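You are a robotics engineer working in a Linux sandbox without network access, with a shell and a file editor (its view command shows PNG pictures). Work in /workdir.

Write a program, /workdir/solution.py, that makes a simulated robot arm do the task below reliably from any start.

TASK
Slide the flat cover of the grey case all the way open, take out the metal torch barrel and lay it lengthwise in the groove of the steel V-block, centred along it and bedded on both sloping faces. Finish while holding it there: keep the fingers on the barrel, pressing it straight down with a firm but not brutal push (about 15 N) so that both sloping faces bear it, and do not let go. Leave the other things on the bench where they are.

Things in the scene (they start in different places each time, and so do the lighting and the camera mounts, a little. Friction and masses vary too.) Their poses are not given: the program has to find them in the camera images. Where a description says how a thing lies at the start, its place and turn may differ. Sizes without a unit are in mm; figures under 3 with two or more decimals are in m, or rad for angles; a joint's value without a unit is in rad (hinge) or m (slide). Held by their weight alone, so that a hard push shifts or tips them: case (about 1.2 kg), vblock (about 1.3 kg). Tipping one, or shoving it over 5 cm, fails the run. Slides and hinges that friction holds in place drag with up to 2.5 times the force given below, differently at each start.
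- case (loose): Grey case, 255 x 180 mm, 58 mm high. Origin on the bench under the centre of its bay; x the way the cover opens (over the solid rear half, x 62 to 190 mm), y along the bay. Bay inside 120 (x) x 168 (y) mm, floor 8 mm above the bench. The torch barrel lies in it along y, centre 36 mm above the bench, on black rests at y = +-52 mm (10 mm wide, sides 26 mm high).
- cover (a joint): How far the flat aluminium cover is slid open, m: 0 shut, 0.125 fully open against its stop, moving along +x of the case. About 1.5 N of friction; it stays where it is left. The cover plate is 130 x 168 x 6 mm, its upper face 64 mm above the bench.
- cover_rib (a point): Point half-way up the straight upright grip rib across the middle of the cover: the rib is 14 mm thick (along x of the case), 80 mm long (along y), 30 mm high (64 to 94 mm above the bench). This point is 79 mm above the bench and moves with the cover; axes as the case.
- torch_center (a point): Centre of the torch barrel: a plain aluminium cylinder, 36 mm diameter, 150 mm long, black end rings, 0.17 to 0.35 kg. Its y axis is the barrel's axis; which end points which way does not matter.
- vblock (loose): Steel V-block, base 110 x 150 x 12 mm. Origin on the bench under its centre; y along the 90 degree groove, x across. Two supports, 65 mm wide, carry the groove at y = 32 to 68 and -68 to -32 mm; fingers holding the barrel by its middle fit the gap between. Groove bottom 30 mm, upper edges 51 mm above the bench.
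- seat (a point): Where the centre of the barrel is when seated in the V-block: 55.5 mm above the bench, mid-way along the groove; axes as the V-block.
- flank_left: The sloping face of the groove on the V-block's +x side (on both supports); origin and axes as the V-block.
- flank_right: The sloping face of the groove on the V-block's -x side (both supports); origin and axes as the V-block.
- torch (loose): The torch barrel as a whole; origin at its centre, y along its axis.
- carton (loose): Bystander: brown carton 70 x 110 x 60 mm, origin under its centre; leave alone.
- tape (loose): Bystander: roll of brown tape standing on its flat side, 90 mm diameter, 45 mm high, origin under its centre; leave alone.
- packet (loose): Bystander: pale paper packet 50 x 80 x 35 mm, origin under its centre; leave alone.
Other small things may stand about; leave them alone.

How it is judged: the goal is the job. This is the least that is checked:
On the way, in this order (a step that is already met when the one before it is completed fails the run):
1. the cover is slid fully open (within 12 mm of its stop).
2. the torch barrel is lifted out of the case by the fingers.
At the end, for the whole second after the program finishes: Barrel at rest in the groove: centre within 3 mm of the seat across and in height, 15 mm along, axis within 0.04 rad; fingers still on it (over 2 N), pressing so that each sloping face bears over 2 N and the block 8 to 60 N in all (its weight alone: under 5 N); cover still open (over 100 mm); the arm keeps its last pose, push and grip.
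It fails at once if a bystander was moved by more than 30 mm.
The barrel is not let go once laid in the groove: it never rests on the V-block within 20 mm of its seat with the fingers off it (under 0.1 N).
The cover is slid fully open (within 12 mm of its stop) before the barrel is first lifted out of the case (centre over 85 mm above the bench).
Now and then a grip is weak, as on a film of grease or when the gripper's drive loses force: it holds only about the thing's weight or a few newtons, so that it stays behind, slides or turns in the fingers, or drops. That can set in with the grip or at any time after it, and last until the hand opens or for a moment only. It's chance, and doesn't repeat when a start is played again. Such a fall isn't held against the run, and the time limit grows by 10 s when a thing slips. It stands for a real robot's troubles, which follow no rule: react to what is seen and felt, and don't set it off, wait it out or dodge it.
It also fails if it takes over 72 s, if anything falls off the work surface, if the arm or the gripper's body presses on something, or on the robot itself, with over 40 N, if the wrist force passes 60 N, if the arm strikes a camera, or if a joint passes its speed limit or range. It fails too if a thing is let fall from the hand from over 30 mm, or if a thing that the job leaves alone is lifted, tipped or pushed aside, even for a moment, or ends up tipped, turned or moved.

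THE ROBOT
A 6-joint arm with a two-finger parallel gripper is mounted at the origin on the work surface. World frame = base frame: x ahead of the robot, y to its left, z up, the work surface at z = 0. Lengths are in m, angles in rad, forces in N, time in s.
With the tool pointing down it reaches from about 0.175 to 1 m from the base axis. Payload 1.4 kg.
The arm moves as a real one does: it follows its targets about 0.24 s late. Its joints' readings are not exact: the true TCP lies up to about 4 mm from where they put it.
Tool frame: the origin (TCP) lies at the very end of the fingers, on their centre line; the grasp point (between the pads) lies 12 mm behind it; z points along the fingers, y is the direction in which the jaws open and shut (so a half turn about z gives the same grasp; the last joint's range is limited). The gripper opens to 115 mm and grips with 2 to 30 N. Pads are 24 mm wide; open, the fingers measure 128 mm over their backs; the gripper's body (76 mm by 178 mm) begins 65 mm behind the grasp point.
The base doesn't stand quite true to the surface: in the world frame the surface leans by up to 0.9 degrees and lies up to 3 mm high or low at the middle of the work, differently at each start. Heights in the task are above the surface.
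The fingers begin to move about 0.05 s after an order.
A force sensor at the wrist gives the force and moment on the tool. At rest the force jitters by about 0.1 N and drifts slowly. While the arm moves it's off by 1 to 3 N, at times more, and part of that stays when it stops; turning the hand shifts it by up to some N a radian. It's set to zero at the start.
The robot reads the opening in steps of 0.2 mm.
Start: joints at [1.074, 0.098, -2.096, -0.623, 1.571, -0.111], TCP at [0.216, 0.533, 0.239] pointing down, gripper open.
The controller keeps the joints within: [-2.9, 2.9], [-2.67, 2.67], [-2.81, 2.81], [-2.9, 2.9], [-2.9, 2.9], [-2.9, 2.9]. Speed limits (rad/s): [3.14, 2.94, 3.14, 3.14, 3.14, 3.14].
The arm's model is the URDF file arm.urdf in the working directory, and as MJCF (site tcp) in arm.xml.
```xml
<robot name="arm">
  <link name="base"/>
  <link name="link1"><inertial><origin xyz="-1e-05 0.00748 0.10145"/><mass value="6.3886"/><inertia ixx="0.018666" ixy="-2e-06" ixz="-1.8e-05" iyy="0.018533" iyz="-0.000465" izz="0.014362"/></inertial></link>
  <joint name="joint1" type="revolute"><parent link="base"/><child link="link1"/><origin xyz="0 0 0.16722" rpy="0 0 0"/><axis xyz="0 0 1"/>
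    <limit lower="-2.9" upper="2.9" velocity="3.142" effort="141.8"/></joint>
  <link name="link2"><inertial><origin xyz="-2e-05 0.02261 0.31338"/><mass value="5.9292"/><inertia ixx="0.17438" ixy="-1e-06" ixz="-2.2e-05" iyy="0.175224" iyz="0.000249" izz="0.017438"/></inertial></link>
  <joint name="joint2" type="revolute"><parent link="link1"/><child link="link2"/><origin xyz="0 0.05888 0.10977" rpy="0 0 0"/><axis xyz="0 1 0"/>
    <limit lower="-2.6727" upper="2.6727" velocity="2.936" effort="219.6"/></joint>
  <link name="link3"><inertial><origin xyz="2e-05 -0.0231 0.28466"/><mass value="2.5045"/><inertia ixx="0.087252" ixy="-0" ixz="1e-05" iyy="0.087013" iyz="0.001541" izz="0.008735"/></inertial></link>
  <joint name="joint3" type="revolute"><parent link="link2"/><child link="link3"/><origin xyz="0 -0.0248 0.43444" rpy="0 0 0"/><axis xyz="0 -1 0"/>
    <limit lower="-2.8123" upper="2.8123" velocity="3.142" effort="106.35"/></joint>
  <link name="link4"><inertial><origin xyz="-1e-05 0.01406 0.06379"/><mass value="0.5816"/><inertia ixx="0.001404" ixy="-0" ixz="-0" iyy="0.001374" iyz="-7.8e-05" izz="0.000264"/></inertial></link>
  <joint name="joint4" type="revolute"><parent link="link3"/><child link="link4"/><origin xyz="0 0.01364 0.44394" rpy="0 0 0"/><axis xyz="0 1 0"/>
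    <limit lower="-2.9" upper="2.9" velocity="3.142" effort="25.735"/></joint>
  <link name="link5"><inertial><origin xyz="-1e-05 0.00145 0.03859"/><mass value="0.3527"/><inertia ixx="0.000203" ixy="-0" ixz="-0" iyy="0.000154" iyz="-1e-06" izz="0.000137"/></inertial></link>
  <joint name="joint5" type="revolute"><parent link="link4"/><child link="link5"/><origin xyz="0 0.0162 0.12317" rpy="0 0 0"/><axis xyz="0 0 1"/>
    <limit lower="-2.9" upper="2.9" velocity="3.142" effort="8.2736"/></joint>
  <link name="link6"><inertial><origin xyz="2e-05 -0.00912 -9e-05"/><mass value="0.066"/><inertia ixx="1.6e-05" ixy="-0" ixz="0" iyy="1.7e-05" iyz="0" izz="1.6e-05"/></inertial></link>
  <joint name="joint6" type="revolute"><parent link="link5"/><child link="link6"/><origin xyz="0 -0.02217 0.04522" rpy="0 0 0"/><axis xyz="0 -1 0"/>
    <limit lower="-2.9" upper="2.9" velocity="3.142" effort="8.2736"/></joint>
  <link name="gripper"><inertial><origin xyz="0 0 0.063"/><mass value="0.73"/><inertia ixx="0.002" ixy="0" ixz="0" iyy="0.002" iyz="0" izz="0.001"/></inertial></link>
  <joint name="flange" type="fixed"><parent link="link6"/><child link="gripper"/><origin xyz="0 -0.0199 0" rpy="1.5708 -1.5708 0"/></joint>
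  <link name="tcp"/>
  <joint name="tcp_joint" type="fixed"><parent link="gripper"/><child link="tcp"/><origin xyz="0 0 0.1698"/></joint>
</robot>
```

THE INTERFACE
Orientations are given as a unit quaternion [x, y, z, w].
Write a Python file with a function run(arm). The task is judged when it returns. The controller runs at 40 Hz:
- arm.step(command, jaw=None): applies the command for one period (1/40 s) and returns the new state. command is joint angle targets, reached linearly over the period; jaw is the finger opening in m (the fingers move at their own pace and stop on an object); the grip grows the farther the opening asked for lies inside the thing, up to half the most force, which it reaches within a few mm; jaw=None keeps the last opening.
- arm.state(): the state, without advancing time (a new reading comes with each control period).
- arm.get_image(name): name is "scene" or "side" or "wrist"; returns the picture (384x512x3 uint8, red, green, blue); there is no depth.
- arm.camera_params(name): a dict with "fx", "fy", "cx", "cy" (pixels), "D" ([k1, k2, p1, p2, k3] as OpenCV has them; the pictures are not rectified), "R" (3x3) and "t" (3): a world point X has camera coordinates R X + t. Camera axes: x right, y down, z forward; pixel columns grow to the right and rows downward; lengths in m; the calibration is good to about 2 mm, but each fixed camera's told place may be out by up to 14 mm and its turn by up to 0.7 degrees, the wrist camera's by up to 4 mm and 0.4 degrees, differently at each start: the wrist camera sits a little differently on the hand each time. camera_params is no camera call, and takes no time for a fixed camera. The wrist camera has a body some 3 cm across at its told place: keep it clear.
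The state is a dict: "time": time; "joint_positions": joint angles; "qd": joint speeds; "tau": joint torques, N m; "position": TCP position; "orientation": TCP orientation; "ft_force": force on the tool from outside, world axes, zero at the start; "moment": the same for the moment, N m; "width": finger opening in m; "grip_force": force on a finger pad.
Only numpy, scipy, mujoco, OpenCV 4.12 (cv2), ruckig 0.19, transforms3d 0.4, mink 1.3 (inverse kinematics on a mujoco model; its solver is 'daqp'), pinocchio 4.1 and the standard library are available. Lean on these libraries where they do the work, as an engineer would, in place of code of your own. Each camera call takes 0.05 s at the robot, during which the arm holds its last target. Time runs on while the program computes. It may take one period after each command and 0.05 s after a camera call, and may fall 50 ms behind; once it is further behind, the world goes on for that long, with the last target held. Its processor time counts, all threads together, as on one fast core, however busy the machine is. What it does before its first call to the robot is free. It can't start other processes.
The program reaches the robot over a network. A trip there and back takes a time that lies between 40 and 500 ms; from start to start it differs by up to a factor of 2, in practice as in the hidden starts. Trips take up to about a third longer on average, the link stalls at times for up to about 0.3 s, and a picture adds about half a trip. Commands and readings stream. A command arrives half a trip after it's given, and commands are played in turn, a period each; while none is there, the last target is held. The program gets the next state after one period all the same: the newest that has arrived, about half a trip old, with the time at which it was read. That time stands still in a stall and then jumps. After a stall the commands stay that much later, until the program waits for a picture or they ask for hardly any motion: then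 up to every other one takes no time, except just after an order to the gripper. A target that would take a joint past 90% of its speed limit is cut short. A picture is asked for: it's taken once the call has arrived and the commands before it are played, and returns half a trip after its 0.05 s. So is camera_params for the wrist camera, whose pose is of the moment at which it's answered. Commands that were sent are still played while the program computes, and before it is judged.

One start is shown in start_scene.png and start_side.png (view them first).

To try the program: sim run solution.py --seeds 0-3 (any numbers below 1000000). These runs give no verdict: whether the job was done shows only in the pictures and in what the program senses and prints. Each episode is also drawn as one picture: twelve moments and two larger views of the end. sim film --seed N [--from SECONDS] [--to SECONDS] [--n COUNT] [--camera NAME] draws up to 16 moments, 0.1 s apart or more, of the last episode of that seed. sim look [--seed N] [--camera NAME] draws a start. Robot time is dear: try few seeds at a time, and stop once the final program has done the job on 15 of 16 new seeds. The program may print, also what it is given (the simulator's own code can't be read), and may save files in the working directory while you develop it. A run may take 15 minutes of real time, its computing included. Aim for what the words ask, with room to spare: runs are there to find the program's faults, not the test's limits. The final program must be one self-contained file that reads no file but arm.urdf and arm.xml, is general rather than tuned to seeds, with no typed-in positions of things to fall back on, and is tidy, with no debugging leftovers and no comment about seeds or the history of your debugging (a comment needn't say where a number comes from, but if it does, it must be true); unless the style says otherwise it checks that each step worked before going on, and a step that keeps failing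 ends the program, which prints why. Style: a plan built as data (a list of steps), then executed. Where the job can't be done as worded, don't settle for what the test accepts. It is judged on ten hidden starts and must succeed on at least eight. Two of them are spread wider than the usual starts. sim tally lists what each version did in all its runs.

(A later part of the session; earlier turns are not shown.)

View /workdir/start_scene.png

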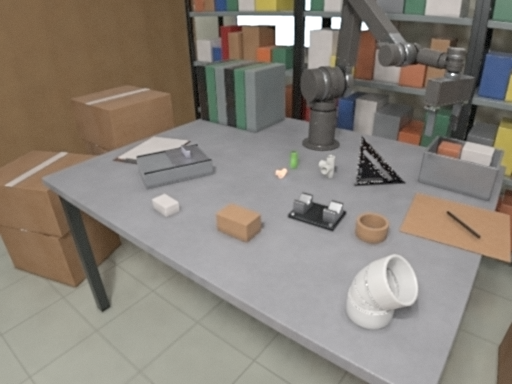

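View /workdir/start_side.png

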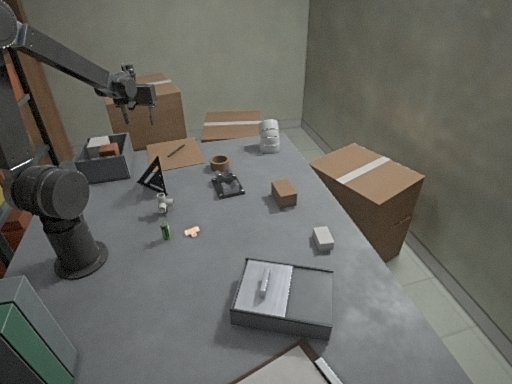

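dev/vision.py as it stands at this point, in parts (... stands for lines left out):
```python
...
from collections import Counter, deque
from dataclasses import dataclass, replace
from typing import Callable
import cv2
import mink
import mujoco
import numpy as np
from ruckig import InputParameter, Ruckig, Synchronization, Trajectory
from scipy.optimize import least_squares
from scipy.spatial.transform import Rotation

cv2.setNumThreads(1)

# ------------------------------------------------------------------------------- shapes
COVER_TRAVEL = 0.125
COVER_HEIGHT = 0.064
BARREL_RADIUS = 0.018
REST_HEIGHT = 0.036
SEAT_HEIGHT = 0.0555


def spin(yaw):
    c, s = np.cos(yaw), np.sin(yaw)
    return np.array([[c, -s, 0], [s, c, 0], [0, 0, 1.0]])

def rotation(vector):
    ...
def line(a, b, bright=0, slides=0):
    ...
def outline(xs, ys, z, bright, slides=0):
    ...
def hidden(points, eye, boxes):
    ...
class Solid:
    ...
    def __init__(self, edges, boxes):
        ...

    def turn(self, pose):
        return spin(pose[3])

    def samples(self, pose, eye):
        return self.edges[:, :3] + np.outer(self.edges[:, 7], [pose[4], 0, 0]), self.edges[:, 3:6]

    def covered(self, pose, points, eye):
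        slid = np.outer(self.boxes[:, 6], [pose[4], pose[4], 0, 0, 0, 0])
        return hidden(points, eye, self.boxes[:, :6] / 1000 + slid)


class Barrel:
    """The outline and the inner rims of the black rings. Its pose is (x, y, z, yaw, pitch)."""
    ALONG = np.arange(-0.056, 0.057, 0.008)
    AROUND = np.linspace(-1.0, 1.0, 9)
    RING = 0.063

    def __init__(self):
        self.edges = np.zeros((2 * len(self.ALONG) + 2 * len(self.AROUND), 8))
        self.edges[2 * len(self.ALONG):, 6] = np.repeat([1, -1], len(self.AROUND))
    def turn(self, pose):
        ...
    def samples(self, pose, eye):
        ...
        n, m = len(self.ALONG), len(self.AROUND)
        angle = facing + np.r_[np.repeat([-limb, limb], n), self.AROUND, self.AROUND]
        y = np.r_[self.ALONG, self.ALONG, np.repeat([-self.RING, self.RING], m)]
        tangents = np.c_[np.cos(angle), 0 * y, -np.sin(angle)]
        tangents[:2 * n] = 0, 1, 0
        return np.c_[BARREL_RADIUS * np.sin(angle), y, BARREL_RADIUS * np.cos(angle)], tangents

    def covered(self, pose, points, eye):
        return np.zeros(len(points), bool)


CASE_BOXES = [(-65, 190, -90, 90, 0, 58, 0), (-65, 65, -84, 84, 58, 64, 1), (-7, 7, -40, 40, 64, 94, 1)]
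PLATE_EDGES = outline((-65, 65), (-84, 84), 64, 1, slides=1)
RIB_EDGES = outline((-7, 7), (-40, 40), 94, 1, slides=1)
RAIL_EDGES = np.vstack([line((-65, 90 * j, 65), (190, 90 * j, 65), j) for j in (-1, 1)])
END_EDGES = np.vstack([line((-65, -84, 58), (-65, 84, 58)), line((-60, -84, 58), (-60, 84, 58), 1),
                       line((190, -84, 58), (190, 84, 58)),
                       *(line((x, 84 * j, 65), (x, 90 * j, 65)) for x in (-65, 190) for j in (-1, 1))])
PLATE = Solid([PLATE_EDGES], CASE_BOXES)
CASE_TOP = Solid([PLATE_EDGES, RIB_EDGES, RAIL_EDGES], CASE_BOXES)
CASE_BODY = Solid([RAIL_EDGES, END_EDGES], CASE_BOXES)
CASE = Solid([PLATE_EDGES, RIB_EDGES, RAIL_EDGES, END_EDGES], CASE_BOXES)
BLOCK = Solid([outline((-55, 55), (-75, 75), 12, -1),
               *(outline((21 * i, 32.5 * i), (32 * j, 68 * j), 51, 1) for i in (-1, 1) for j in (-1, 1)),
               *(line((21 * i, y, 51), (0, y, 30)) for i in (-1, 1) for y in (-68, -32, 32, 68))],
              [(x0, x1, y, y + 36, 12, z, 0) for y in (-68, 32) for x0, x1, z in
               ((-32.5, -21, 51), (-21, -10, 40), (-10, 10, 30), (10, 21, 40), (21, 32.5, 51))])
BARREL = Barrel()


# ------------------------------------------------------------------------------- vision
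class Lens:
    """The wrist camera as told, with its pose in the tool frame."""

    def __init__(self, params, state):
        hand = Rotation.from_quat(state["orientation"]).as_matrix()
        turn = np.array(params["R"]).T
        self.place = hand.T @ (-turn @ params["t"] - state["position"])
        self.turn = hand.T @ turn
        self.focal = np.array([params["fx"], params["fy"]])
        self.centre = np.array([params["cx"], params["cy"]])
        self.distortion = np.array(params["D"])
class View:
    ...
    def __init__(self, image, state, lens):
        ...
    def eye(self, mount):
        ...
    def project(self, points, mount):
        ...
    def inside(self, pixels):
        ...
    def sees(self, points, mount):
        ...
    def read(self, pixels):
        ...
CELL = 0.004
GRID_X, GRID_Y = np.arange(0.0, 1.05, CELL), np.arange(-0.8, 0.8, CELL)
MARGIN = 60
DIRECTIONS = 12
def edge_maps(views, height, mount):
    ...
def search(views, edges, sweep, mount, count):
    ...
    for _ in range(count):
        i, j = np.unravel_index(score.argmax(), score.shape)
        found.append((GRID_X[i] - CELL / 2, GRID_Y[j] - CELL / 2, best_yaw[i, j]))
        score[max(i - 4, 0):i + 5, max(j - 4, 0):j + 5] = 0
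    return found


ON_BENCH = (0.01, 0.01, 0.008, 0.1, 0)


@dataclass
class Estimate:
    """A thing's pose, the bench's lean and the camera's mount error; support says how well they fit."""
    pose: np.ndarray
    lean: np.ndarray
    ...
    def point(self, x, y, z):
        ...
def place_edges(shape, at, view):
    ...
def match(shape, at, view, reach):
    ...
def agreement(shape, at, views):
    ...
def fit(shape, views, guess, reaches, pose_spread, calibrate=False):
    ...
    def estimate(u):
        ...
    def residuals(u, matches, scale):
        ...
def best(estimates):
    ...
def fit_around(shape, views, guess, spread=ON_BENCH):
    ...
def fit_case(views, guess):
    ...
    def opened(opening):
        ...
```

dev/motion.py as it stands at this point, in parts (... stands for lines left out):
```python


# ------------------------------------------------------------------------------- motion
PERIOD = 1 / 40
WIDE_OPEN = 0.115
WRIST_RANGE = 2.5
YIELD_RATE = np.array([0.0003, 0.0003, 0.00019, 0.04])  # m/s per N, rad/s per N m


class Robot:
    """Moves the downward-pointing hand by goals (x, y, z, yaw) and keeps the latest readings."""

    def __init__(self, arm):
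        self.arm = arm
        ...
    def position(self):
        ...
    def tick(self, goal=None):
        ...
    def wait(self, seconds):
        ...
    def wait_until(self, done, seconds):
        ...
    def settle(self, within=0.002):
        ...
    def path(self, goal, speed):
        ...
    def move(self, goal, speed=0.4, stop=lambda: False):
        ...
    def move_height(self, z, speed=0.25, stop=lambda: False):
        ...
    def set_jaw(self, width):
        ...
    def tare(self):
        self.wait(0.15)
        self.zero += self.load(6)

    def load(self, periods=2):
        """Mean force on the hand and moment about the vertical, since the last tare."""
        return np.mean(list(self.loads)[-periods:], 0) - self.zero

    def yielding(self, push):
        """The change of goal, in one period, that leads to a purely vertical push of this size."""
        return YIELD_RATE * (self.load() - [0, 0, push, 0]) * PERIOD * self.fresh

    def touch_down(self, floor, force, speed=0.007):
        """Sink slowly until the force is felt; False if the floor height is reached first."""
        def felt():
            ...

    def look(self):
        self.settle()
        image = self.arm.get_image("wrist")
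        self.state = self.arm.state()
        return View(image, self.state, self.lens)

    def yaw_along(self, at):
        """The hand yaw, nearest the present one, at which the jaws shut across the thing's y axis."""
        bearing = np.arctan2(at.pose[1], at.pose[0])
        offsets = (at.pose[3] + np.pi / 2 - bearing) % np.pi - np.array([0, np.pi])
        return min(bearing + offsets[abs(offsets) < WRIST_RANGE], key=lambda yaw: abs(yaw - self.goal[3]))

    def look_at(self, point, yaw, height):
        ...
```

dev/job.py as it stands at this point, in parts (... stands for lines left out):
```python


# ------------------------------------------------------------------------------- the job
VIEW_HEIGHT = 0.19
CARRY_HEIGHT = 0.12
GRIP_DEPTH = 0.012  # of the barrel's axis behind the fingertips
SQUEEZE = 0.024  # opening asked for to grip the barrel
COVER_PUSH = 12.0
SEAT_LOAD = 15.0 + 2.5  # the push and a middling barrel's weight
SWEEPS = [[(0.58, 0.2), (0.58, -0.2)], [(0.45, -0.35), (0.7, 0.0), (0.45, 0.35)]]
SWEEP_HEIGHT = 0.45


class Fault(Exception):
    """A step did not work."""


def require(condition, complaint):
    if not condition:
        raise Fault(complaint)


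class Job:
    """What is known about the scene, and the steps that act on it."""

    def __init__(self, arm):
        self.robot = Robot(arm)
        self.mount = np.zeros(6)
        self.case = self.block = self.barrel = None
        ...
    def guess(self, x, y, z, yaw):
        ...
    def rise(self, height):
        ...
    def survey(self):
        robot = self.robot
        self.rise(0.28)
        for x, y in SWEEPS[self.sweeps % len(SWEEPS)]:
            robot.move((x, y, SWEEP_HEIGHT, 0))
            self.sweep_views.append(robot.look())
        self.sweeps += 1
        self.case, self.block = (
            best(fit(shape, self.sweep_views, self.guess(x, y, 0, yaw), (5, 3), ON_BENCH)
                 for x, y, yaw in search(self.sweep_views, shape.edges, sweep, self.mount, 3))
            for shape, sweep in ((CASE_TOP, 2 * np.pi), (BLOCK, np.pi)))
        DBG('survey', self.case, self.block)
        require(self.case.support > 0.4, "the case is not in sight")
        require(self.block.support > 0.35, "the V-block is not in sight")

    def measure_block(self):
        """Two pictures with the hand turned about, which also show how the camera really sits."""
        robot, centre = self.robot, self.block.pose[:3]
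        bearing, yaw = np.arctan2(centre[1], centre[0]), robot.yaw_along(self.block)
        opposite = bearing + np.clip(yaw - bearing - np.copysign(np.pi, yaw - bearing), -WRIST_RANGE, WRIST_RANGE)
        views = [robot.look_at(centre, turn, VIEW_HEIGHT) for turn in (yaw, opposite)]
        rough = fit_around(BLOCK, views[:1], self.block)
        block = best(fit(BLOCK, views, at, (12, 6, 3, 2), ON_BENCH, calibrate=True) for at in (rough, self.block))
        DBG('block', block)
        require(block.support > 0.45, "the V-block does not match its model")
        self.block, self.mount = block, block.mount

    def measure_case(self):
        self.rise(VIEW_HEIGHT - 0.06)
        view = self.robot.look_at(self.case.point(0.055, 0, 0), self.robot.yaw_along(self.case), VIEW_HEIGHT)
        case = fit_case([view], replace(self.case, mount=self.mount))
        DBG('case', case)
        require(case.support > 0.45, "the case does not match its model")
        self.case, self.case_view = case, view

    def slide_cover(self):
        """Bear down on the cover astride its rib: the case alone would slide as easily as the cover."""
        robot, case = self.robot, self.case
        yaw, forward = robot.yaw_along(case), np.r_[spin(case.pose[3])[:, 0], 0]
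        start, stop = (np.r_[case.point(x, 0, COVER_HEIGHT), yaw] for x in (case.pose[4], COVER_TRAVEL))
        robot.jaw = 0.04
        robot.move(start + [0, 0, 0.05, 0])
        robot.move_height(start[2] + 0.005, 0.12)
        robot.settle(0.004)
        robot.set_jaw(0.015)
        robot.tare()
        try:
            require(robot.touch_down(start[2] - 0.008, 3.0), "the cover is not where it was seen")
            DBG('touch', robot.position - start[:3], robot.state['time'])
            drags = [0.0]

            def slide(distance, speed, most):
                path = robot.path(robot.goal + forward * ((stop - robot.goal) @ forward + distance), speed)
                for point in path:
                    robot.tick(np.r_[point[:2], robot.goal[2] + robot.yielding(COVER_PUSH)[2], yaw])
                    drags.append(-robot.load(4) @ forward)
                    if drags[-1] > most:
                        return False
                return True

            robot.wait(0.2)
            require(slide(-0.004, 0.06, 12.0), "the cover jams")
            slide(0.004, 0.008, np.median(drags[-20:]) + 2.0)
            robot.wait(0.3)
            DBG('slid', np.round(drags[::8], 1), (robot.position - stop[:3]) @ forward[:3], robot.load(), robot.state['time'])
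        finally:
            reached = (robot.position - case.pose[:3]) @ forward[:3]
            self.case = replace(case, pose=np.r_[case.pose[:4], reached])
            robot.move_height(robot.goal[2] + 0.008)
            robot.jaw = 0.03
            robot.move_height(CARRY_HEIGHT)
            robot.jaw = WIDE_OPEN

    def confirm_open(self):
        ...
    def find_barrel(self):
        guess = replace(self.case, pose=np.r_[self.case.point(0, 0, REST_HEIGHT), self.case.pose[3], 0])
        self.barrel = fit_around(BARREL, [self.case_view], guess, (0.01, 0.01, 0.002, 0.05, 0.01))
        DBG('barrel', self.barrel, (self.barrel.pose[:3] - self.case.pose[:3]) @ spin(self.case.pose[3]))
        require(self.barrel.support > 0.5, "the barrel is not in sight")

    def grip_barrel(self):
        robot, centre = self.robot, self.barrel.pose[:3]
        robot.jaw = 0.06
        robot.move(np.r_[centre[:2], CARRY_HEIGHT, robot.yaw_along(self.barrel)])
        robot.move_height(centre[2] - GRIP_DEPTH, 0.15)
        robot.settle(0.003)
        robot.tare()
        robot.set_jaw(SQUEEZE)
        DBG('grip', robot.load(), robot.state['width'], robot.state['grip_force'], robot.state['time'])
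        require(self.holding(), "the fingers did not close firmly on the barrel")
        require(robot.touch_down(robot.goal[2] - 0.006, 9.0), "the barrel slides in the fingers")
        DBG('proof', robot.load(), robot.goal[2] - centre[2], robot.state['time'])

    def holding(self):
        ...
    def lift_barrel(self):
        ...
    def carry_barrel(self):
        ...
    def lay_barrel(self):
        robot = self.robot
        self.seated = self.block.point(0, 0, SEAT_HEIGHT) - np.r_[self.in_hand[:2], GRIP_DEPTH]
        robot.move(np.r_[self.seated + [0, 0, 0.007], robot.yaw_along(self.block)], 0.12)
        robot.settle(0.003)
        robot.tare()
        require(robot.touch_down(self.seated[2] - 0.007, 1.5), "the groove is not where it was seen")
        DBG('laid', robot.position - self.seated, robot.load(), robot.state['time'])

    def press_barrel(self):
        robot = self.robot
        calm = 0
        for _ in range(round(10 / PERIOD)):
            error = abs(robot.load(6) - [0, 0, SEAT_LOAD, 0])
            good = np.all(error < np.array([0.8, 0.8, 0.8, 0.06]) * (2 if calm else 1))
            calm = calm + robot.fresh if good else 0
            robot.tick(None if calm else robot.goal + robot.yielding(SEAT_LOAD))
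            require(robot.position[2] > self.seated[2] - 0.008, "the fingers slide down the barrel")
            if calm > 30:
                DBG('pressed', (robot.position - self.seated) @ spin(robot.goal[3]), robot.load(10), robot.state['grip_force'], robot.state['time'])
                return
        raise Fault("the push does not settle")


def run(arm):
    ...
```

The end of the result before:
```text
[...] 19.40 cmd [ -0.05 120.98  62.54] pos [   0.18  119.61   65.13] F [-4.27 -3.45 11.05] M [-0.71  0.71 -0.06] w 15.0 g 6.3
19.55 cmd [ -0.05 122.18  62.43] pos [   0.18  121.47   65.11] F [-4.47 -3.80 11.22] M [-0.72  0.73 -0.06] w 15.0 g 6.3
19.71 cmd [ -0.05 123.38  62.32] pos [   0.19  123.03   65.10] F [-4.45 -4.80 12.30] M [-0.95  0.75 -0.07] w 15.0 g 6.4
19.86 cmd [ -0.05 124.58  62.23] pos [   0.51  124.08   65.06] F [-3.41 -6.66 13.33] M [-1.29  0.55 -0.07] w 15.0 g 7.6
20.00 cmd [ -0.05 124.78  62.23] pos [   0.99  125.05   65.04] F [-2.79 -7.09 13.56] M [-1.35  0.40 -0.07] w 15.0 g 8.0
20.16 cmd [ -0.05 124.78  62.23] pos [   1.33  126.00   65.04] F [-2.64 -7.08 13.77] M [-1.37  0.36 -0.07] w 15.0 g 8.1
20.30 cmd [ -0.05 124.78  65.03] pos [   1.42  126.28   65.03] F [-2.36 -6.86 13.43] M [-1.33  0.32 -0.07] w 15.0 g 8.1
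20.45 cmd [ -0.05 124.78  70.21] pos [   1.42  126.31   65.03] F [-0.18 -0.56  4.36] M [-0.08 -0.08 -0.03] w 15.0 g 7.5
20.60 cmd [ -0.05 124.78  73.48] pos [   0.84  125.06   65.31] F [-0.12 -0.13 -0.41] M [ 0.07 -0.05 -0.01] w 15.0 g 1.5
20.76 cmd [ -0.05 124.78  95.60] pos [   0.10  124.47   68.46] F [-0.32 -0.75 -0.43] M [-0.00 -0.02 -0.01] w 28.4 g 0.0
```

```bash
cd /workdir; cat > dev/k.py <<'E'
import pickle,numpy as np,mujoco
np.set_printoptions(precision=2,suppress=True,linewidth=200)
m=mujoco.MjModel.from_xml_path('arm.xml'); d=mujoco.MjData(m)
for tag,t0,ts in [('f48f36b1',31.0,[32.3,33.8,35.3,36.8,38.6,40.2]),('19faaa5c',32.4,[33.5,35.5,37,39.5,43.5,45]),('9926a9c4',34.4,[37.5,40.9,42.3,43.4,44.7,45.9])]:
    cam,pics,log=pickle.load(open(f'dev/rec_{tag}.pkl','rb')); T=np.array([l[2]['time'] for l in log])
    def at(t):
        i=np.searchsorted(T,t); L=log[i-3:i+3]
        return np.mean([np.r_[l[2]['ft_force'],l[2]['moment']] for l in L],0),np.mean([l[0]-l[2]['joint_positions'] for l in L],0),log[i][2]['joint_positions']
    w0=at(t0)[0]
    for t in ts:
        w,e,q=at(t); w=w-w0; d.qpos[:]=q; mujoco.mj_kinematics(m,d); mujoco.mj_comPos(m,d); J=np.zeros((6,6))
        mujoco.mj_jac(m,d,J[:3],J[3:],d.site_xpos[0]+[0,0,.1698],m.nbody-1); tau=-J.T@w
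        print(tag,t,'tau',tau,'e mrad',e*1e3,'K',np.round(tau/e))
E
python dev/k.py
```

```text
f48f36b1 32.3 tau [-0.44 10.39 -2.98  2.64  0.11 -0.02] e mrad [-0.08  2.71 -4.43  5.57  0.29  0.68] K [5290. 3828.  672.  473.  369.  -23.]
f48f36b1 33.8 tau [ 0.14  7.4  -5.8   2.92  0.06  0.01] e mrad [-0.03  1.96 -4.64  7.22  0.3   0.77] K [-4510.  3767.  1250.   404.   215.    17.]
f48f36b1 35.3 tau [-0.1   9.25 -4.77  2.96  0.09  0.  ] e mrad [ 0.02  1.41 -4.7   8.11  0.31  0.68] K [-5091.  6543.  1014.   365.   302.     5.]
f48f36b1 36.8 tau [ 0.1   7.36 -5.42  2.8   0.06  0.01] e mrad [ 0.1   1.83 -4.64  7.79  0.3   0.62] K [ 987. 4025. 1169.  359.  215.   15.]
f48f36b1 38.6 tau [-0.09  9.28 -4.97  3.02  0.09  0.  ] e mrad [ 0.17  1.35 -4.76  8.38  0.31  0.58] K [-524. 6866. 1043.  360.  292.    8.]
f48f36b1 40.2 tau [ 0.15  7.51 -5.45  2.83  0.07  0.01] e mrad [ 0.23  1.8  -4.63  7.99  0.3   0.47] K [ 642. 4183. 1176.  354.  244.   23.]
19faaa5c 33.5 tau [-0.22  7.65 -2.24  1.39 -0.01 -0.02] e mrad [-0.03  2.71 -2.31  1.6   0.1   1.23] K [7357. 2819.  970.  866. -130.  -14.]
19faaa5c 35.5 tau [-0.13  8.23 -4.38  2.12 -0.07  0.01] e mrad [ 0.08  2.71 -4.77  4.18  0.07  0.53] K [-1602.  3037.   917.   507.  -980.    17.]
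19faaa5c 37 tau [ 0.17  9.25 -5.31  2.52  0.04  0.01] e mrad [ 0.07  2.99 -5.25  5.44  0.12  0.19] K [2307. 3096. 1010.  462.  286.   65.]
19faaa5c 39.5 tau [ 0.23  9.71 -5.81  2.71  0.03 -0.  ] e mrad [-0.05  3.05 -5.4   6.28  0.12  0.11] K [-4922.  3184.  1076.   432.   273.   -16.]
19faaa5c 43.5 tau [ 0.96  4.07 -4.16  1.69  0.27  0.01] e mrad [-0.14 -0.53 -2.19  2.47  0.78  0.05] K [-6989. -7649.  1904.   686.   353.   192.]
19faaa5c 45 tau [ 1.02  5.52 -5.42  2.22  0.24  0.01] e mrad [-0.14  0.3  -0.34  0.55 -0.08  0.05] K [-7141. 18577. 16123.  4029. -3106.   196.]
9926a9c4 37.5 tau [ 0.04  7.45 -1.33  1.3   0.1  -0.01] e mrad [ 0.15  2.15 -1.13  3.31  0.16 -0.25] K [ 287. 3465. 1178.  393.  652.   37.]
9926a9c4 40.9 tau [ 0.66  6.76 -1.17  1.16  0.38  0.02] e mrad [ 0.84  1.9  -1.02  4.37  0.43 -0.03] K [ 789. 3561. 1149.  266.  895. -738.]
9926a9c4 42.3 tau [ 0.06  5.06 -3.71  1.71 -0.1  -0.05] e mrad [-1.36 -0.04 -4.35  4.06 -0.48 -1.07] K [    -43. -142898.     851.     420.     216.      47.]
9926a9c4 43.4 tau [-0.02  4.82 -2.98  1.46 -0.09 -0.01] e mrad [-0.07  0.89 -2.37  5.11 -0.47 -0.17] K [ 278. 5424. 1259.  286.  181.   78.]
9926a9c4 44.7 tau [ 0.24  4.86 -3.    1.47 -0.1  -0.25] e mrad [-0.06  0.89 -2.36  5.1  -0.51 -1.77] K [-3892.  5453.  1270.   288.   204.   143.]
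9926a9c4 45.9 tau [-0.14  4.89 -2.94  1.45 -0.08  0.26] e mrad [-0.08  0.89 -2.36  5.1  -0.5   0.86] K [1766. 5474. 1247.  284.  154.  299.]
```

```bash
cd /workdir; python - <<'E'
s=open('dev/vision.py').read()
s=s.replace('''CASE_BOXES = [(-65, 190, -90, 90, 0, 58, 0), (-65, 65, -84, 84, 58, 64, 1), (-7, 7, -40, 40, 64, 94, 1)]''','''CASE_BOXES = [(-65, -60, -90, 90, 0, 58, 0), (60, 190, -90, 90, 0, 58, 0),
              (-65, 190, -90, -84, 0, 64, 0), (-65, 190, 84, 90, 0, 64, 0),
              (-65, 65, -84, 84, 58, 64, 1), (-7, 7, -40, 40, 64, 94, 1)]''')
s=s.replace('''    def covered(self, pose, points, eye):
        slid = np.outer(self.boxes[:, 6], [pose[4], pose[4], 0, 0, 0, 0])
        return hidden(points, eye, self.boxes[:, :6] / 1000 + slid)
''','''    def covered(self, pose, points, eye):
        slid = np.outer(self.boxes[:, 6], [pose[4], pose[4], 0, 0, 0, 0])
        return hidden(points, eye, self.boxes[:, :6] / 1000 + slid)

    def blocks(self, pose, points):
        """Whether any of the world points lies in or under the thing."""
        local = (points - pose[:3]) @ spin(pose[3])
        return self.covered(pose, local, local + [0, 0, 0.1]).any()
''')
s=s.replace('''BARREL = Barrel()
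''','''BARREL = Barrel()


def barrel_template(height):
    """Level edges that look like the barrel from above, with its axis at this height (mm)."""
    return np.vstack([*(line((x, -72, height), (x, 72, height)) for x in (-18, 18)),
                      *(line((x - 4, y, height + 15), (x + 4, y, height + 15))
                        for x in (-10, -5, 0, 5, 10) for y in (-63, 63))])
''')
open('dev/vision.py','w').write(s)

m=open('dev/motion.py').read()
m=m.replace('''YIELD_RATE = np.array([0.0003, 0.0003, 0.00019, 0.04])  # m/s per N, rad/s per N m
''','''JOINT_STIFFNESS = np.array([2500, 3700, 1080, 380, 280, 100])  # roughly, in N m/rad
FORCE_GAIN = 1.1  # share of a force error that is corrected per second
''')
a=m.index("    def yielding"); b=m.index("    def yaw_along")
m=m[:a]+'''    def yielding(self, excess):
        """The change of goal, in one period, that works off an excess load.

        The arm gives at its joints, so a purely vertical push needs a sideways change of goal too.
        """
        jacobian = np.zeros((6, 6))
        mujoco.mj_jacSite(self.joints.model, self.joints.data, jacobian[:3], jacobian[3:], 0)
        jacobian = jacobian[[0, 1, 2, 5]]
        return (jacobian / JOINT_STIFFNESS) @ jacobian.T @ excess * FORCE_GAIN * PERIOD * self.fresh

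    def touch_down(self, floor, force, speed):
        """Sink until the force is felt; False if the floor height is reached first."""
        def felt():
            return self.load()[2] > force
        return not self.move_height(floor, speed, felt) or self.wait_until(felt, 0.4)

    def relax(self):
        """Stop pushing: aim for where the hand is."""
        self.move(np.r_[self.position, self.goal[3]], 0.05)

    def snapshot(self):
        image = self.arm.get_image("wrist")
        self.state = self.arm.state()
        return View(image, self.state, self.lens)

    def look(self):
        self.settle()
        return self.snapshot()

'''+m[b:]
open('dev/motion.py','w').write(m)
E
cat > dev/job.py <<'E'


# ------------------------------------------------------------------------------- the job
UP = np.array([0, 0, 1.0, 0])
SWEEP_HEIGHT = 0.45
VIEW_HEIGHT = 0.19
CARRY_HEIGHT = 0.12
SWEEPS = [[(0.58, 0.2), (0.58, -0.2)], [(0.45, -0.35), (0.7, 0.0), (0.45, 0.35)]]  # viewpoints
GRIP_DEPTH = 0.012  # of the barrel's axis behind the fingertips
STRADDLE = 0.054  # opening with which the fingers pass the barrel
SQUEEZE = 0.028  # opening asked for to grip it
COVER_PUSH = 12.0
SEAT_LOAD = 15.0 + 2.5  # the push and a middling barrel's weight


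class Fault(Exception):
    """A step did not work."""


def require(condition, complaint):
    if not condition:
        raise Fault(complaint)


def hand_underside(goal):
    """Points under the straddling fingers and under the gripper's body, with a little margin."""
    fingers = [(x, side * (STRADDLE / 2 + y), 0) for x in (-0.014, 0, 0.014) for side in (-1, 1)
               for y in (0, 0.004, 0.009)]
    body = [(x, y, 0.072) for x in np.linspace(-0.042, 0.042, 9) for y in np.linspace(-0.093, 0.093, 19)]
    return goal[:3] + np.array(fingers + body) @ spin(goal[3]).T


class Job:
    """What is known about the scene, and the steps that act on it."""

    def __init__(self, arm):
        self.robot = Robot(arm)
        self.mount = np.zeros(6)
        self.case = self.block = self.barrel = None
        self.case_view = None
        self.survey_views = []
        self.on_rests = True
        self.grasp = None  # the hand's goal at which the barrel was picked up
        self.in_hand = np.zeros(3)  # from the fingertips to the barrel's centre
        self.dip = 0.0  # how much lower than its centre one end of the held barrel hangs
        self.slip_height = 0.0  # a hand lower than this has slid down the seated barrel

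    def guess(self, x, y, z, yaw, extra=0.0):
        return Estimate(np.array([x, y, z, yaw, extra]), np.zeros(2), self.mount)

    def sweep(self, viewpoints):
        views = []
        for x, y in viewpoints:
            self.robot.move((x, y, SWEEP_HEIGHT, 0))
            views.append(self.robot.look())
        return views

    def holding(self):
        return abs(self.robot.state["width"] - 2 * BARREL_RADIUS) < 0.003

    def require_firm_grip(self):
        require(self.holding(), "the barrel is not between the fingers")
        require(self.robot.state["grip_force"] > 8, "the grip has lost its force")

    # ---- finding the case and the V-block
    def survey(self):
        views = self.survey_views = self.survey_views[-2:] + self.sweep(SWEEPS[bool(self.survey_views)])
        self.case, self.block = (
            best(fit(shape, views, self.guess(x, y, 0, yaw), (5, 3), ON_BENCH)
                 for x, y, yaw in search(views, shape.edges, turn, self.mount, 3))
            for shape, turn in ((CASE_TOP, 2 * np.pi), (BLOCK, np.pi)))
        DBG('survey', self.case, self.block)
        require(self.case.support > 0.4, "the case is not in sight")
        require(self.block.support > 0.35, "the V-block is not in sight")

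    def measure_block(self):
        """Two pictures with the hand turned about, which also show how the camera really sits."""
        robot, centre = self.robot, self.block.pose[:3]
        bearing, yaw = np.arctan2(centre[1], centre[0]), robot.yaw_along(self.block)
        about = np.clip(yaw - bearing - np.copysign(np.pi, yaw - bearing), -WRIST_RANGE, WRIST_RANGE)
        views = [robot.look_at(centre, turn, VIEW_HEIGHT) for turn in (yaw, bearing + about)]
        starts = self.block, fit_around(BLOCK, views[:1], self.block)
        block = best(fit(BLOCK, views, at, (12, 6, 3, 2), ON_BENCH, calibrate=True) for at in starts)
        DBG('block', block)
        require(block.support > 0.45, "the V-block does not match its model")
        self.block, self.mount = block, block.mount

    def measure_case(self):
        view = self.robot.look_at(self.case.point(0.055, 0, 0), self.robot.yaw_along(self.case), VIEW_HEIGHT)
        case = fit_case([view], replace(self.case, mount=self.mount))
        DBG('case', case)
        require(case.support > 0.45, "the case does not match its model")
        self.case, self.case_view = case, view

    # ---- the cover
    def straddle_rib(self):
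        robot = self.robot
        plate = np.r_[self.case.point(self.case.pose[4], 0, COVER_HEIGHT), robot.yaw_along(self.case)]
        robot.jaw = 0.04
        robot.move(plate + 0.05 * UP)
        robot.move(plate + 0.005 * UP, 0.12)
        robot.settle(0.004)
        robot.tare()
        require(robot.load()[2] < 5 and robot.position[2] < plate[2] + 0.008, "the fingers are held up")
        robot.set_jaw(0.015)
        require(robot.touch_down(plate[2] - 0.007, 5.0, 0.005), "the cover is not where it was seen")
        DBG('touch', robot.position - plate[:3], robot.state['time'])

    def slide_cover(self):
        """Bear down on the cover while sliding it, or the case would slide on the bench instead."""
        robot, forward = self.robot, np.r_[spin(self.case.pose[3])[:, 0], 0]
        drags = []

        def slide(distance, speed, most_drag):
            points = [robot.goal, *robot.path(robot.goal + distance * forward, speed)]
            for advance in np.diff(points, axis=0):
                load = robot.load()
                drags.append(-load @ forward)
                robot.tick(robot.goal + advance + robot.yielding(load + drags[-1] * forward - COVER_PUSH * UP))
                if np.mean(drags[-4:]) > most_drag:
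                    return False
            return True

        to_go = (self.case.point(COVER_TRAVEL, 0, 0) - robot.position) @ forward[:3]
        require(slide(to_go - 0.005, 0.055, 10.0), "the cover jams")
        slide(0.011, 0.007, np.median(drags[-30:]) + 2.0)
        robot.wait(0.3)
        DBG('slid', np.round(drags[::8], 1), (robot.position - self.case.point(COVER_TRAVEL, 0, 0)) @ forward[:3], robot.load(), robot.state['time'])
        self.leave_cover()

    def leave_cover(self):
        robot, pose = self.robot, self.case.pose
        self.case = replace(self.case, pose=np.r_[pose[:4], (robot.position - pose[:3]) @ spin(pose[3])[:, 0]])
        robot.relax()
        robot.move_height(robot.goal[2] + 0.005)
        robot.jaw = 0.035
        robot.move_height(CARRY_HEIGHT)
        robot.jaw = WIDE_OPEN

    def confirm_open(self):
        self.measure_case()
        opening = self.case.pose[4]
        require(opening > COVER_TRAVEL - 0.004, f"the cover is open only {opening * 1000:.0f} mm")

    # ---- fetching the barrel
    def find_barrel(self):
        """It should be on its rests; after a fall it may be anywhere."""
        guess = replace(self.case, pose=np.r_[self.case.point(0, 0, REST_HEIGHT), self.case.pose[3], 0])
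        self.barrel = fit_around(BARREL, [self.case_view], guess, (0.01, 0.01, 0.002, 0.05, 0.01))
        offset = (self.barrel.pose[:3] - guess.pose[:3]) @ spin(guess.pose[3])
        DBG('barrel', self.barrel, offset)
        self.on_rests = self.barrel.support > 0.5 and np.all(abs(offset) < [0.005, 0.014, 0.006])
        if self.on_rests:
            return
        for viewpoints in SWEEPS:
            views = self.sweep(viewpoints)
            rough = best(fit(BARREL, views, self.guess(x, y, height / 1000, yaw), (5, 3, 2), ANYWHERE)
                         for height in (20, 65)
                         for x, y, yaw in search(views, barrel_template(height), np.pi, self.mount, 5))
            DBG('rough', rough)
            if rough.support > 0.5:
                view = self.robot.look_at(rough.pose[:3], self.robot.yaw_along(rough), VIEW_HEIGHT)
                self.barrel = fit_around(BARREL, [view], rough, ANYWHERE)
                DBG('close', self.barrel)
                if self.barrel.support > 0.6:
                    return
        raise Fault("the barrel is not in sight")

    def reach_barrel(self):
        robot, pose = self.robot, self.barrel.pose
        centre = np.r_[pose[:2], pose[2] - GRIP_DEPTH, robot.yaw_along(self.barrel)]
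        grasps = [centre + np.r_[BARREL.turn(pose)[:, 1] * along, 0] for along in (0, -0.012, 0.012)]
        grasps = [grasp for grasp in grasps if not CASE.blocks(self.case.pose, hand_underside(grasp))
                  and not BLOCK.blocks(self.block.pose, hand_underside(grasp))]
        require(grasps, "there is no room for the fingers beside the barrel")
        self.grasp, self.dip = grasps[0], BARREL_REACH * abs(np.sin(pose[4]))
        robot.jaw = STRADDLE
        robot.move(np.r_[self.grasp[:2], max(CARRY_HEIGHT, pose[2] + 0.05), self.grasp[3]])
        if self.on_rests:
            robot.move(self.grasp, 0.15)
        else:
            robot.move(self.grasp + 0.055 * UP, 0.12)
            robot.settle(0.004)
            robot.tare()
            require(not robot.touch_down(self.grasp[2], 5.0, 0.02), "something is in the way of the fingers")
        robot.settle(0.003)
        require(np.linalg.norm(robot.position - self.grasp[:3]) < 0.004, "the fingers are held up")

    def grip_barrel(self):
        """Grip, and try the grip with a push while the barrel can still be let go of."""
        robot = self.robot
        robot.tare()
        robot.set_jaw(SQUEEZE)
        DBG('grip', robot.load(), robot.state['width'], robot.state['grip_force'], robot.state['time'])
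        self.require_firm_grip()
        floor, deadline = robot.position[2] - 0.0025, robot.state["time"] + 3.0
        while abs(self.barrel.pose[4]) < 0.08 and robot.load()[2] < 12.0:
            require(robot.position[2] > floor and robot.state["time"] < deadline, "the barrel slides in the fingers")
            robot.tick(robot.goal + robot.yielding(robot.load() - 20.0 * UP))
        DBG('proof', robot.load(), robot.position[2] - floor - 0.0025, robot.state['time'])
        robot.move(self.grasp, 0.05)

    def open_fingers(self):
        self.robot.relax()
        self.robot.set_jaw(STRADDLE)
        self.robot.move(self.grasp, 0.05)
        self.robot.settle(0.003)

    def carry_barrel(self):
        """Take the barrel over the V-block, and see there how it lies in the hand."""
        robot, height = self.robot, CARRY_HEIGHT + self.dip

        def lost():
            return not self.holding()

        if robot.move_height(height, 0.15, lost):
            self.require_firm_grip()
            robot.move(np.r_[self.block.pose[:2], height, robot.yaw_along(self.block)], 0.3, lost)
        require(self.holding(), "the barrel has slipped out of the fingers")
        view = robot.look()
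        self.require_firm_grip()
        seen = self.see_held_barrel(view)
        self.in_hand, self.dip = seen.pose[:3] - view.hand, BARREL_REACH * abs(np.sin(seen.pose[4]))
        along = self.in_hand @ spin(robot.goal[3])[:, 0]
        block = fit_around(BLOCK, [view], self.block)
        DBG('held', self.in_hand @ spin(robot.goal[3]), seen.pose[4], round(seen.support,2), block, robot.state['time'])
        require(seen.support > 0.4 and abs(along) < 0.016 and self.in_hand[2] > 0.003 and self.dip < 0.03,
                "the barrel has shifted in the fingers")
        if block.support > 0.45:
            self.block = block

    def see_held_barrel(self, view):
        centre, yaw = view.hand + [0, 0, GRIP_DEPTH], self.robot.goal[3] - np.pi / 2
        pitches = {0.0, *(side * np.arcsin(self.dip / BARREL_REACH) for side in (-1, 1) if self.dip > 0.006)}
        return best(fit_around(BARREL, [view], self.guess(*centre, yaw, pitch), (0.01, 0.01, 0.006, 0.02, 0.08))
                    for pitch in pitches)

    def put_back(self):
        """Set the barrel down where it came from, if it is still in the hand, and withdraw."""
        robot = self.robot
        if self.holding():
            if np.linalg.norm(robot.goal[:2] - self.grasp[:2]) > 0.01:
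                robot.move_height(CARRY_HEIGHT + self.dip, 0.15)
                robot.move(np.r_[self.grasp[:2], robot.goal[2], self.grasp[3]], 0.3)
            robot.move(self.grasp + (0.016 + self.dip) * UP, 0.12)
            robot.settle(0.004)
            robot.tare()
            robot.touch_down(self.grasp[2], 6.0, 0.01)
            robot.relax()
        self.withdraw()

    def withdraw(self):
        self.robot.relax()
        self.robot.set_jaw(STRADDLE)
        self.robot.move_height(VIEW_HEIGHT)
        self.robot.jaw = WIDE_OPEN

    # ---- seating it
    def lay_barrel(self):
        robot = self.robot
        seated = np.r_[self.block.point(0, 0, SEAT_HEIGHT) - self.in_hand, robot.yaw_along(self.block)]
        robot.move(seated + max(0.006, self.dip + 0.004) * UP, 0.12)
        robot.settle(0.003)
        robot.tare()
        require(self.holding(), "the barrel has slipped out of the fingers")
        require(robot.touch_down(seated[2] - 0.008, 1.2, 0.004), "the groove is not where it was seen")
        self.slip_height = min(robot.position[2], seated[2]) - 0.004
        self.seated = seated[:3]
        DBG('laid', robot.position - seated[:3], robot.load(), robot.state['time'])

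    def press_barrel(self):
        """Push straight down, yielding sideways so that both faces bear, until the push holds by itself.

        The joints stick, so fine corrections only hunt: once near enough, the goal is left alone.
        """
        robot, start, steady = self.robot, self.robot.state["time"], 0
        while steady < 16:
            spent = robot.state["time"] - start
            require(spent < 9.0, "the push does not settle")
            require(robot.position[2] > self.slip_height or robot.load()[2] > 11.0,
                    "the fingers slide down the barrel")
            allowed = np.array([1.0, 1.0, 1.0, 0.07]) * min(1.2 + spent / 6 + 0.7 * bool(steady), 2.5)
            near = np.all(abs(robot.load(4) - SEAT_LOAD * UP) < allowed)
            steady = steady + robot.fresh if near else 0
            robot.tick(None if near else robot.goal + robot.yielding(robot.load() - SEAT_LOAD * UP))
        DBG('pressed', (robot.position - self.seated) @ spin(robot.goal[3]), robot.load(10), robot.state['grip_force'], robot.state['time'])

    def renew_grip(self):
        """Open and shut the hand on the seated barrel, while one finger keeps leaning on it."""
        robot = self.robot
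        require(self.holding(), "the barrel is not between the fingers")
        robot.relax()
        robot.wait(0.3)
        origin, side = robot.position, spin(robot.goal[3])[:, 1]
        side = np.r_[side * -np.sign(side[:2] @ origin[:2]), 0]
        lift = (self.block.point(0, 0, SEAT_HEIGHT)[2] - GRIP_DEPTH - origin[2]) * UP
        for point in robot.path(robot.goal + 0.012 * side + lift, 0.007):
            shift = (robot.position - origin) @ side[:3] - 0.001
            if shift > 0:
                robot.jaw = max(robot.jaw, 2 * BARREL_RADIUS + min(1.8 * shift, 0.013))
            robot.tick(point)
        robot.wait(0.3)
        turning_point, opening = robot.goal, robot.jaw
        for point in robot.path(robot.goal - 0.007 * side, 0.007):
            robot.jaw = opening - 2.2 * (turning_point - point) @ side
            robot.tick(point)
        robot.set_jaw(SQUEEZE)
        self.slip_height = min(robot.position[2], robot.goal[2]) - 0.006

    def confirm_seated(self):
        view = self.robot.snapshot()
        self.dip = 0.0
        barrel, block = self.see_held_barrel(view), fit(BLOCK, [view], self.block, (14, 7, 3), ON_BENCH)
        miss = (barrel.pose[:3] - block.point(0, 0, SEAT_HEIGHT)) @ spin(block.pose[3])
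        DBG('seat', miss, (barrel.pose[3] - block.pose[3] + 1) % np.pi - 1, round(barrel.support, 2), round(block.support, 2), 'blockmoved', block.pose[:4] - self.block.pose[:4], self.robot.state['time'])
        require(min(barrel.support, block.support) > 0.3, "the barrel cannot be made out in the groove")
        require(np.all(abs(miss) < [0.003, 0.008, 0.006]), f"the barrel is {np.round(miss * 1000)} mm off its seat")


# ------------------------------------------------------------------------------- the plan
@dataclass(frozen=True)
class Step:
    """After a Fault in its action, the remedy is applied and the plan goes on from the step `resume`."""
    name: str
    action: Callable[[Job], None]
    remedy: Callable[[Job], None] | None = None
    resume: str | None = None
    tries: int = 3


PLAN = [
    Step("survey the bench", Job.survey, tries=2),
    Step("measure the V-block", Job.measure_block, resume="survey the bench", tries=2),
    Step("measure the case", Job.measure_case, resume="survey the bench", tries=2),
    Step("straddle the rib", Job.straddle_rib, Job.leave_cover, resume="measure the case"),
    Step("slide the cover", Job.slide_cover, Job.leave_cover, resume="measure the case"),
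    Step("confirm the cover is open", Job.confirm_open, resume="straddle the rib"),
    Step("find the barrel", Job.find_barrel, resume="confirm the cover is open", tries=2),
    Step("reach for the barrel", Job.reach_barrel, Job.withdraw, resume="confirm the cover is open", tries=2),
    Step("grip the barrel", Job.grip_barrel, Job.open_fingers, tries=5),
    Step("carry the barrel", Job.carry_barrel, Job.put_back, resume="confirm the cover is open"),
    Step("lay it in the groove", Job.lay_barrel, Job.put_back, resume="confirm the cover is open"),
    Step("press it home", Job.press_barrel, Job.renew_grip, tries=5),
    Step("confirm it is seated", Job.confirm_seated, resume="carry the barrel", tries=2),
    Step("hold the push", Job.press_barrel, Job.renew_grip, resume="press it home"),
]


def run(arm):
    job, failures, index = Job(arm), Counter(), 0
    names = [step.name for step in PLAN]
    while index < len(PLAN):
        step = PLAN[index]
        try:
            step.action(job)
            index += 1
        except Fault as fault:
            failures[step.name] += 1
            print(f"{job.robot.state['time']:.1f} s, {step.name}: {fault}")
            if failures[step.name] >= step.tries:
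                print(f"Stopped: '{step.name}' failed {step.tries} times.")
                return
            if step.remedy:
                step.remedy(job)
            index = names.index(step.resume or step.name)
    print(f"Done at {job.robot.state['time']:.1f} s: the groove bears {job.robot.load(8)[2]:.1f} N.")
    EXTRA(job)
E
python - <<'E'
s=open('/workdir/dev/vision.py').read()
s=s.replace("ON_BENCH = (0.01, 0.01, 0.008, 0.1, 0)\n","# How far each entry of a pose may stray from its guess.\nON_BENCH = (0.01, 0.01, 0.008, 0.1, 0)\nANYWHERE = (0.01, 0.01, 0.02, 0.1, 0.15)\n")
s=s.replace("REST_HEIGHT = 0.036\n","BARREL_REACH = 0.075  # half its length\nREST_HEIGHT = 0.036\n")
open('/workdir/dev/vision.py','w').write(s)
j=open('/workdir/dev/job.py').read()
j=j.replace('''        require(self.holding(), "the barrel is not between the fingers")
        robot.relax()
        robot.wait(0.3)''','''        robot.relax()
        robot.wait(0.3)''')
open('/workdir/dev/job.py','w').write(j)
E
cat > dev/extra.py <<'E'
def EXTRA(job):
    r=job.robot; print('regrip test',r.state['time'])
    job.renew_grip(); job.press_barrel(); job.confirm_seated()
E
cat dev/vision.py dev/motion.py dev/job.py dev/dbg.py dev/extra.py dev/rec.py > dev/x.py; sim run dev/x.py --seeds 2-4
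```

```text
seed 2: ran (44.15 s, 1.24 s of it while the program computed)
  peaks (forces smoothed over 0.04 s; joint_speed as a share of its limit): {'wrist_N': 20.55, 'joint_speed': 0.61}
  printed:
    survey [ 0.5113  0.2573 -0.0052 -0.03    0.    ] lean[0.0027 0.0029] m[0. 0. 0. 0. 0. 0.] s=0.64 [ 0.4456 -0.1815 -0.0084  2.6967  0.    ] lean[-0.0003  0.0002] m[0. 0. 0. 0. 0. 0.] s=0.70
    block [ 0.4507 -0.1802 -0.0052  2.6976  0.    ] lean[-0.0002 -0.    ] m[ 0.004  -0.0005  0.0003  0.0025 -0.0003 -0.0001] s=0.80
    case [ 0.4964  0.2596  0.0013 -0.0197  0.019 ] lean[0.0052 0.0005] m[ 0.004  -0.0005  0.0003  0.0025 -0.0003 -0.0001] s=0.71
    touch [0.0002 0.0001 0.0013] 15.4
    slid [4.  4.2 4.4 4.2 4.4 4.1 4.6 4.8 3.7 4.9 4.5 3.8 4.3 4.2 3.9] 0.0019 [-7.2175 -0.3439 14.4604  0.0118] 18.7
    case [ 0.4994  0.2596  0.0023 -0.0187  0.124 ] lean[0.0067 0.0018] m[ 0.004  -0.0005  0.0003  0.0025 -0.0003 -0.0001] s=0.68
    barrel [ 0.4988  0.2558  0.0388 -0.0208  0.0009] lean[0.0068 0.0018] m[ 0.004  -0.0005  0.0003  0.0025 -0.0003 -0.0001] s=0.89 [-0.0006 -0.0036  0.0005]
    grip [-0.6476 -0.3438 -0.862  -0.0206] 0.0357 15.0236 24.075
    proof [ 3.0603  2.4768 12.0053  0.0059] -0.0002 25.425
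    held [0.0012 0.0007 0.0101] 0.0137 0.89 [ 0.4503 -0.1809 -0.0024  2.702   0.    ] lean[ 0.0004 -0.0001] m[ 0.004  -0.0005  0.0003  0.0025 -0.0003 -0.0001] s=0.60 29.1333
    laid [ 0.0001 -0.     -0.0012] [-0.4388  0.5957  1.511  -0.0731] 33.2167
    pressed [ 0.0001  0.0014 -0.0014] [ 0.6477 -0.371  16.2267 -0.0182] 14.9987 35.7667
    seat [-0.0001  0.0009  0.0023] 0.0025 0.91 0.71 blockmoved [ 0.0014  0.0001 -0.0031 -0.0019] 35.9083
    pressed [ 0.0001  0.0014 -0.0014] [ 0.6532 -0.3376 16.3228 -0.0184] 14.9983 36.4583
    Done at 36.5 s: the groove bears 16.3 N.
    regrip test 36.4583
    pressed [ 0.0005 -0.004  -0.0019] [ 1.3481 -0.7117 16.0935 -0.0022] 14.9999 42.5333
    seat [-0.0001  0.0014  0.0021] 0.0048 0.88 0.71 blockmoved [-0.0034  0.0025 -0.0032 -0.0032] 42.675
    REC 18c6293d
seed 3: ran (45.43 s, 1.32 s of it while the program computed)
  peaks (forces smoothed over 0.04 s; joint_speed as a share of its limit): {'wrist_N': 19.67, 'joint_speed': 0.6}
  printed:
    survey [ 0.5001 -0.2199 -0.0109  5.9907  0.    ] lean[-0.0033  0.0018] m[0. 0. 0. 0. 0. 0.] s=0.80 [ 0.4835  0.2893 -0.0033  2.8091  0.    ] lean[ 0.0003 -0.0008] m[0. 0. 0. 0. 0. 0.] s=0.69
    block [ 0.4838  0.288  -0.0012  2.8034  0.    ] lean[ 0.0008 -0.0013] m[0.0012 0.0007 0.0002 0.0013 0.0008 0.0002] s=0.79
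    case [ 0.501  -0.2204 -0.0034  5.9911  0.0024] lean[-0.0012 -0.0017] m[0.0012 0.0007 0.0002 0.0013 0.0008 0.0002] s=0.72
    touch [ 0.0004 -0.0002  0.0001] 16.9333
    slid [3.  2.6 3.2 3.3 2.6 3.2 2.9 2.8 2.6 3.3 2.8 3.1 2.6 3.8] 0.0003 [-6.7865  2.5773 16.2361 -0.0026] 19.9167
    case [ 0.5045 -0.2208  0.0004  5.9927  0.1227] lean[-0.0001 -0.0022] m[0.0012 0.0007 0.0002 0.0013 0.0008 0.0002] s=0.68
    barrel [ 0.5029 -0.2206  0.0356  5.9939 -0.0008] lean[-0.0001 -0.0022] m[0.0012 0.0007 0.0002 0.0013 0.0008 0.0002] s=0.87 [-0.0015 -0.0002 -0.0007]
    grip [-0.1553  0.1323 -0.7758 -0.0024] 0.0357 15.0242 25.4167
    proof [ 3.3314 -1.7566 12.0105  0.0021] -0.0002 26.6667
    held [ 0.0011 -0.0002  0.0098] 0.0093 0.79 [ 0.484   0.2878 -0.0017  2.796   0.    ] lean[ 0.0007 -0.0022] m[0.0012 0.0007 0.0002 0.0013 0.0008 0.0002] s=0.57 30.6583
    laid [-0.      0.0001  0.0023] [-0.9168 -0.05    1.3375  0.0582] 33.6083
    pressed [-0.0002 -0.0001  0.001 ] [ 0.6951  0.3985 16.2441  0.0308] 15.0 36.425
    seat [ 0.0007 -0.0003  0.0034] 0.0099 0.84 0.64 blockmoved [ 0.0004 -0.0005 -0.0016 -0.003 ] 36.6083
    pressed [-0.0002 -0.0001  0.001 ] [ 0.6287  0.361  16.2683  0.0297] 15.0001 37.125
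    Done at 37.1 s: the groove bears 16.3 N.
    regrip test 37.125
    pressed [-0.0008 -0.0061 -0.0021] [-0.1772  1.2118 16.8785  0.023 ] 15.0003 43.775
    seat [0.001  0.0003 0.0037] 0.0101 0.84 0.65 blockmoved [-0.0049  0.0023 -0.0024  0.0003] 43.9417
    REC 462df0f5
seed 4: ran (46.48 s, 1.31 s of it while the program computed)
  peaks (forces smoothed over 0.04 s; joint_speed as a share of its limit): {'wrist_N': 21.43, 'joint_speed': 0.6}
  printed:
    survey [ 0.4347  0.2033 -0.0011  6.2048  0.    ] lean[0.004  0.0043] m[0. 0. 0. 0. 0. 0.] s=0.68 [ 0.5795 -0.1943 -0.0021  2.8191  0.    ] lean[-0.0006 -0.0007] m[0. 0. 0. 0. 0. 0.] s=0.70
    block [ 0.5793 -0.1954  0.0013  2.8239  0.    ] lean[-0.0017 -0.0002] m[0.001  0.001  0.     0.0013 0.0005 0.0001] s=0.79
    case [0.421  0.2037 0.0023 6.2044 0.016 ] lean[0.0023 0.005 ] m[0.001  0.001  0.     0.0013 0.0005 0.0001] s=0.82
    touch [0.0001 0.     0.0037] 15.1167
    slid [3.1 2.9 3.5 3.5 3.2 3.3 3.7 3.4 2.9 3.4 3.6 3.3 2.8 2.8 3.1 2.8] 0.0021 [-7.254  -0.0582 15.2549  0.0028] 18.6
    case [0.4229 0.2036 0.0022 6.2048 0.1245] lean[0.0018 0.0035] m[0.001  0.001  0.     0.0013 0.0005 0.0001] s=0.83
    barrel [0.423  0.2035 0.0387 6.2033 0.0001] lean[0.0019 0.0035] m[0.001  0.001  0.     0.0013 0.0005 0.0001] s=0.79 [ 0.     -0.0001  0.0005]
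    grip [-0.0889 -0.0066  0.0982 -0.0029] 0.0357 14.9998 23.9667
    25.0 s, grip the barrel: the barrel slides in the fingers
    grip [-1.5572  0.84    0.8303 -0.0028] 0.0357 10.6716 26.475
    proof [ 2.1966  1.9519 12.0119  0.0103] -0.0001 27.625
    held [ 0.0026 -0.0004  0.0117] 0.0141 0.71 [ 0.5784 -0.1961  0.0001  2.8254  0.    ] lean[-0.0015 -0.0005] m[0.001  0.001  0.     0.0013 0.0005 0.0001] s=0.55 31.2167
    laid [-0.0002  0.0001  0.0023] [-0.9497  0.5223  1.6624 -0.0467] 34.0667
    pressed [0.0001 0.0012 0.002 ] [ 0.5076 -0.233  17.1647 -0.0096] 14.9998 37.6167
    seat [-0.0004  0.0012  0.0028] -0.0028 0.75 0.68 blockmoved [ 0.0007 -0.0002  0.0008  0.0041] 37.7833
    pressed [0.0001 0.0012 0.002 ] [ 0.4135 -0.1813 17.2935 -0.0118] 14.9997 38.2833
    Done at 38.3 s: the groove bears 17.3 N.
    regrip test 38.2833
    pressed [ 0.0006 -0.0043 -0.0004] [ 0.7865 -0.4256 16.2115 -0.0027] 14.9996 44.8333
    seat [-0.0005  0.001   0.0023] -0.0026 0.76 0.66 blockmoved [-0.0045  0.0017  0.0009  0.0051] 44.9917
    REC a6319ea6
seed 2 drawn, picture: /workdir/pics/film_10_2.png
seed 3 drawn, picture: /workdir/pics/film_10_3.png
seed 4 drawn, picture: /workdir/pics/film_10_4.png
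3 run
```

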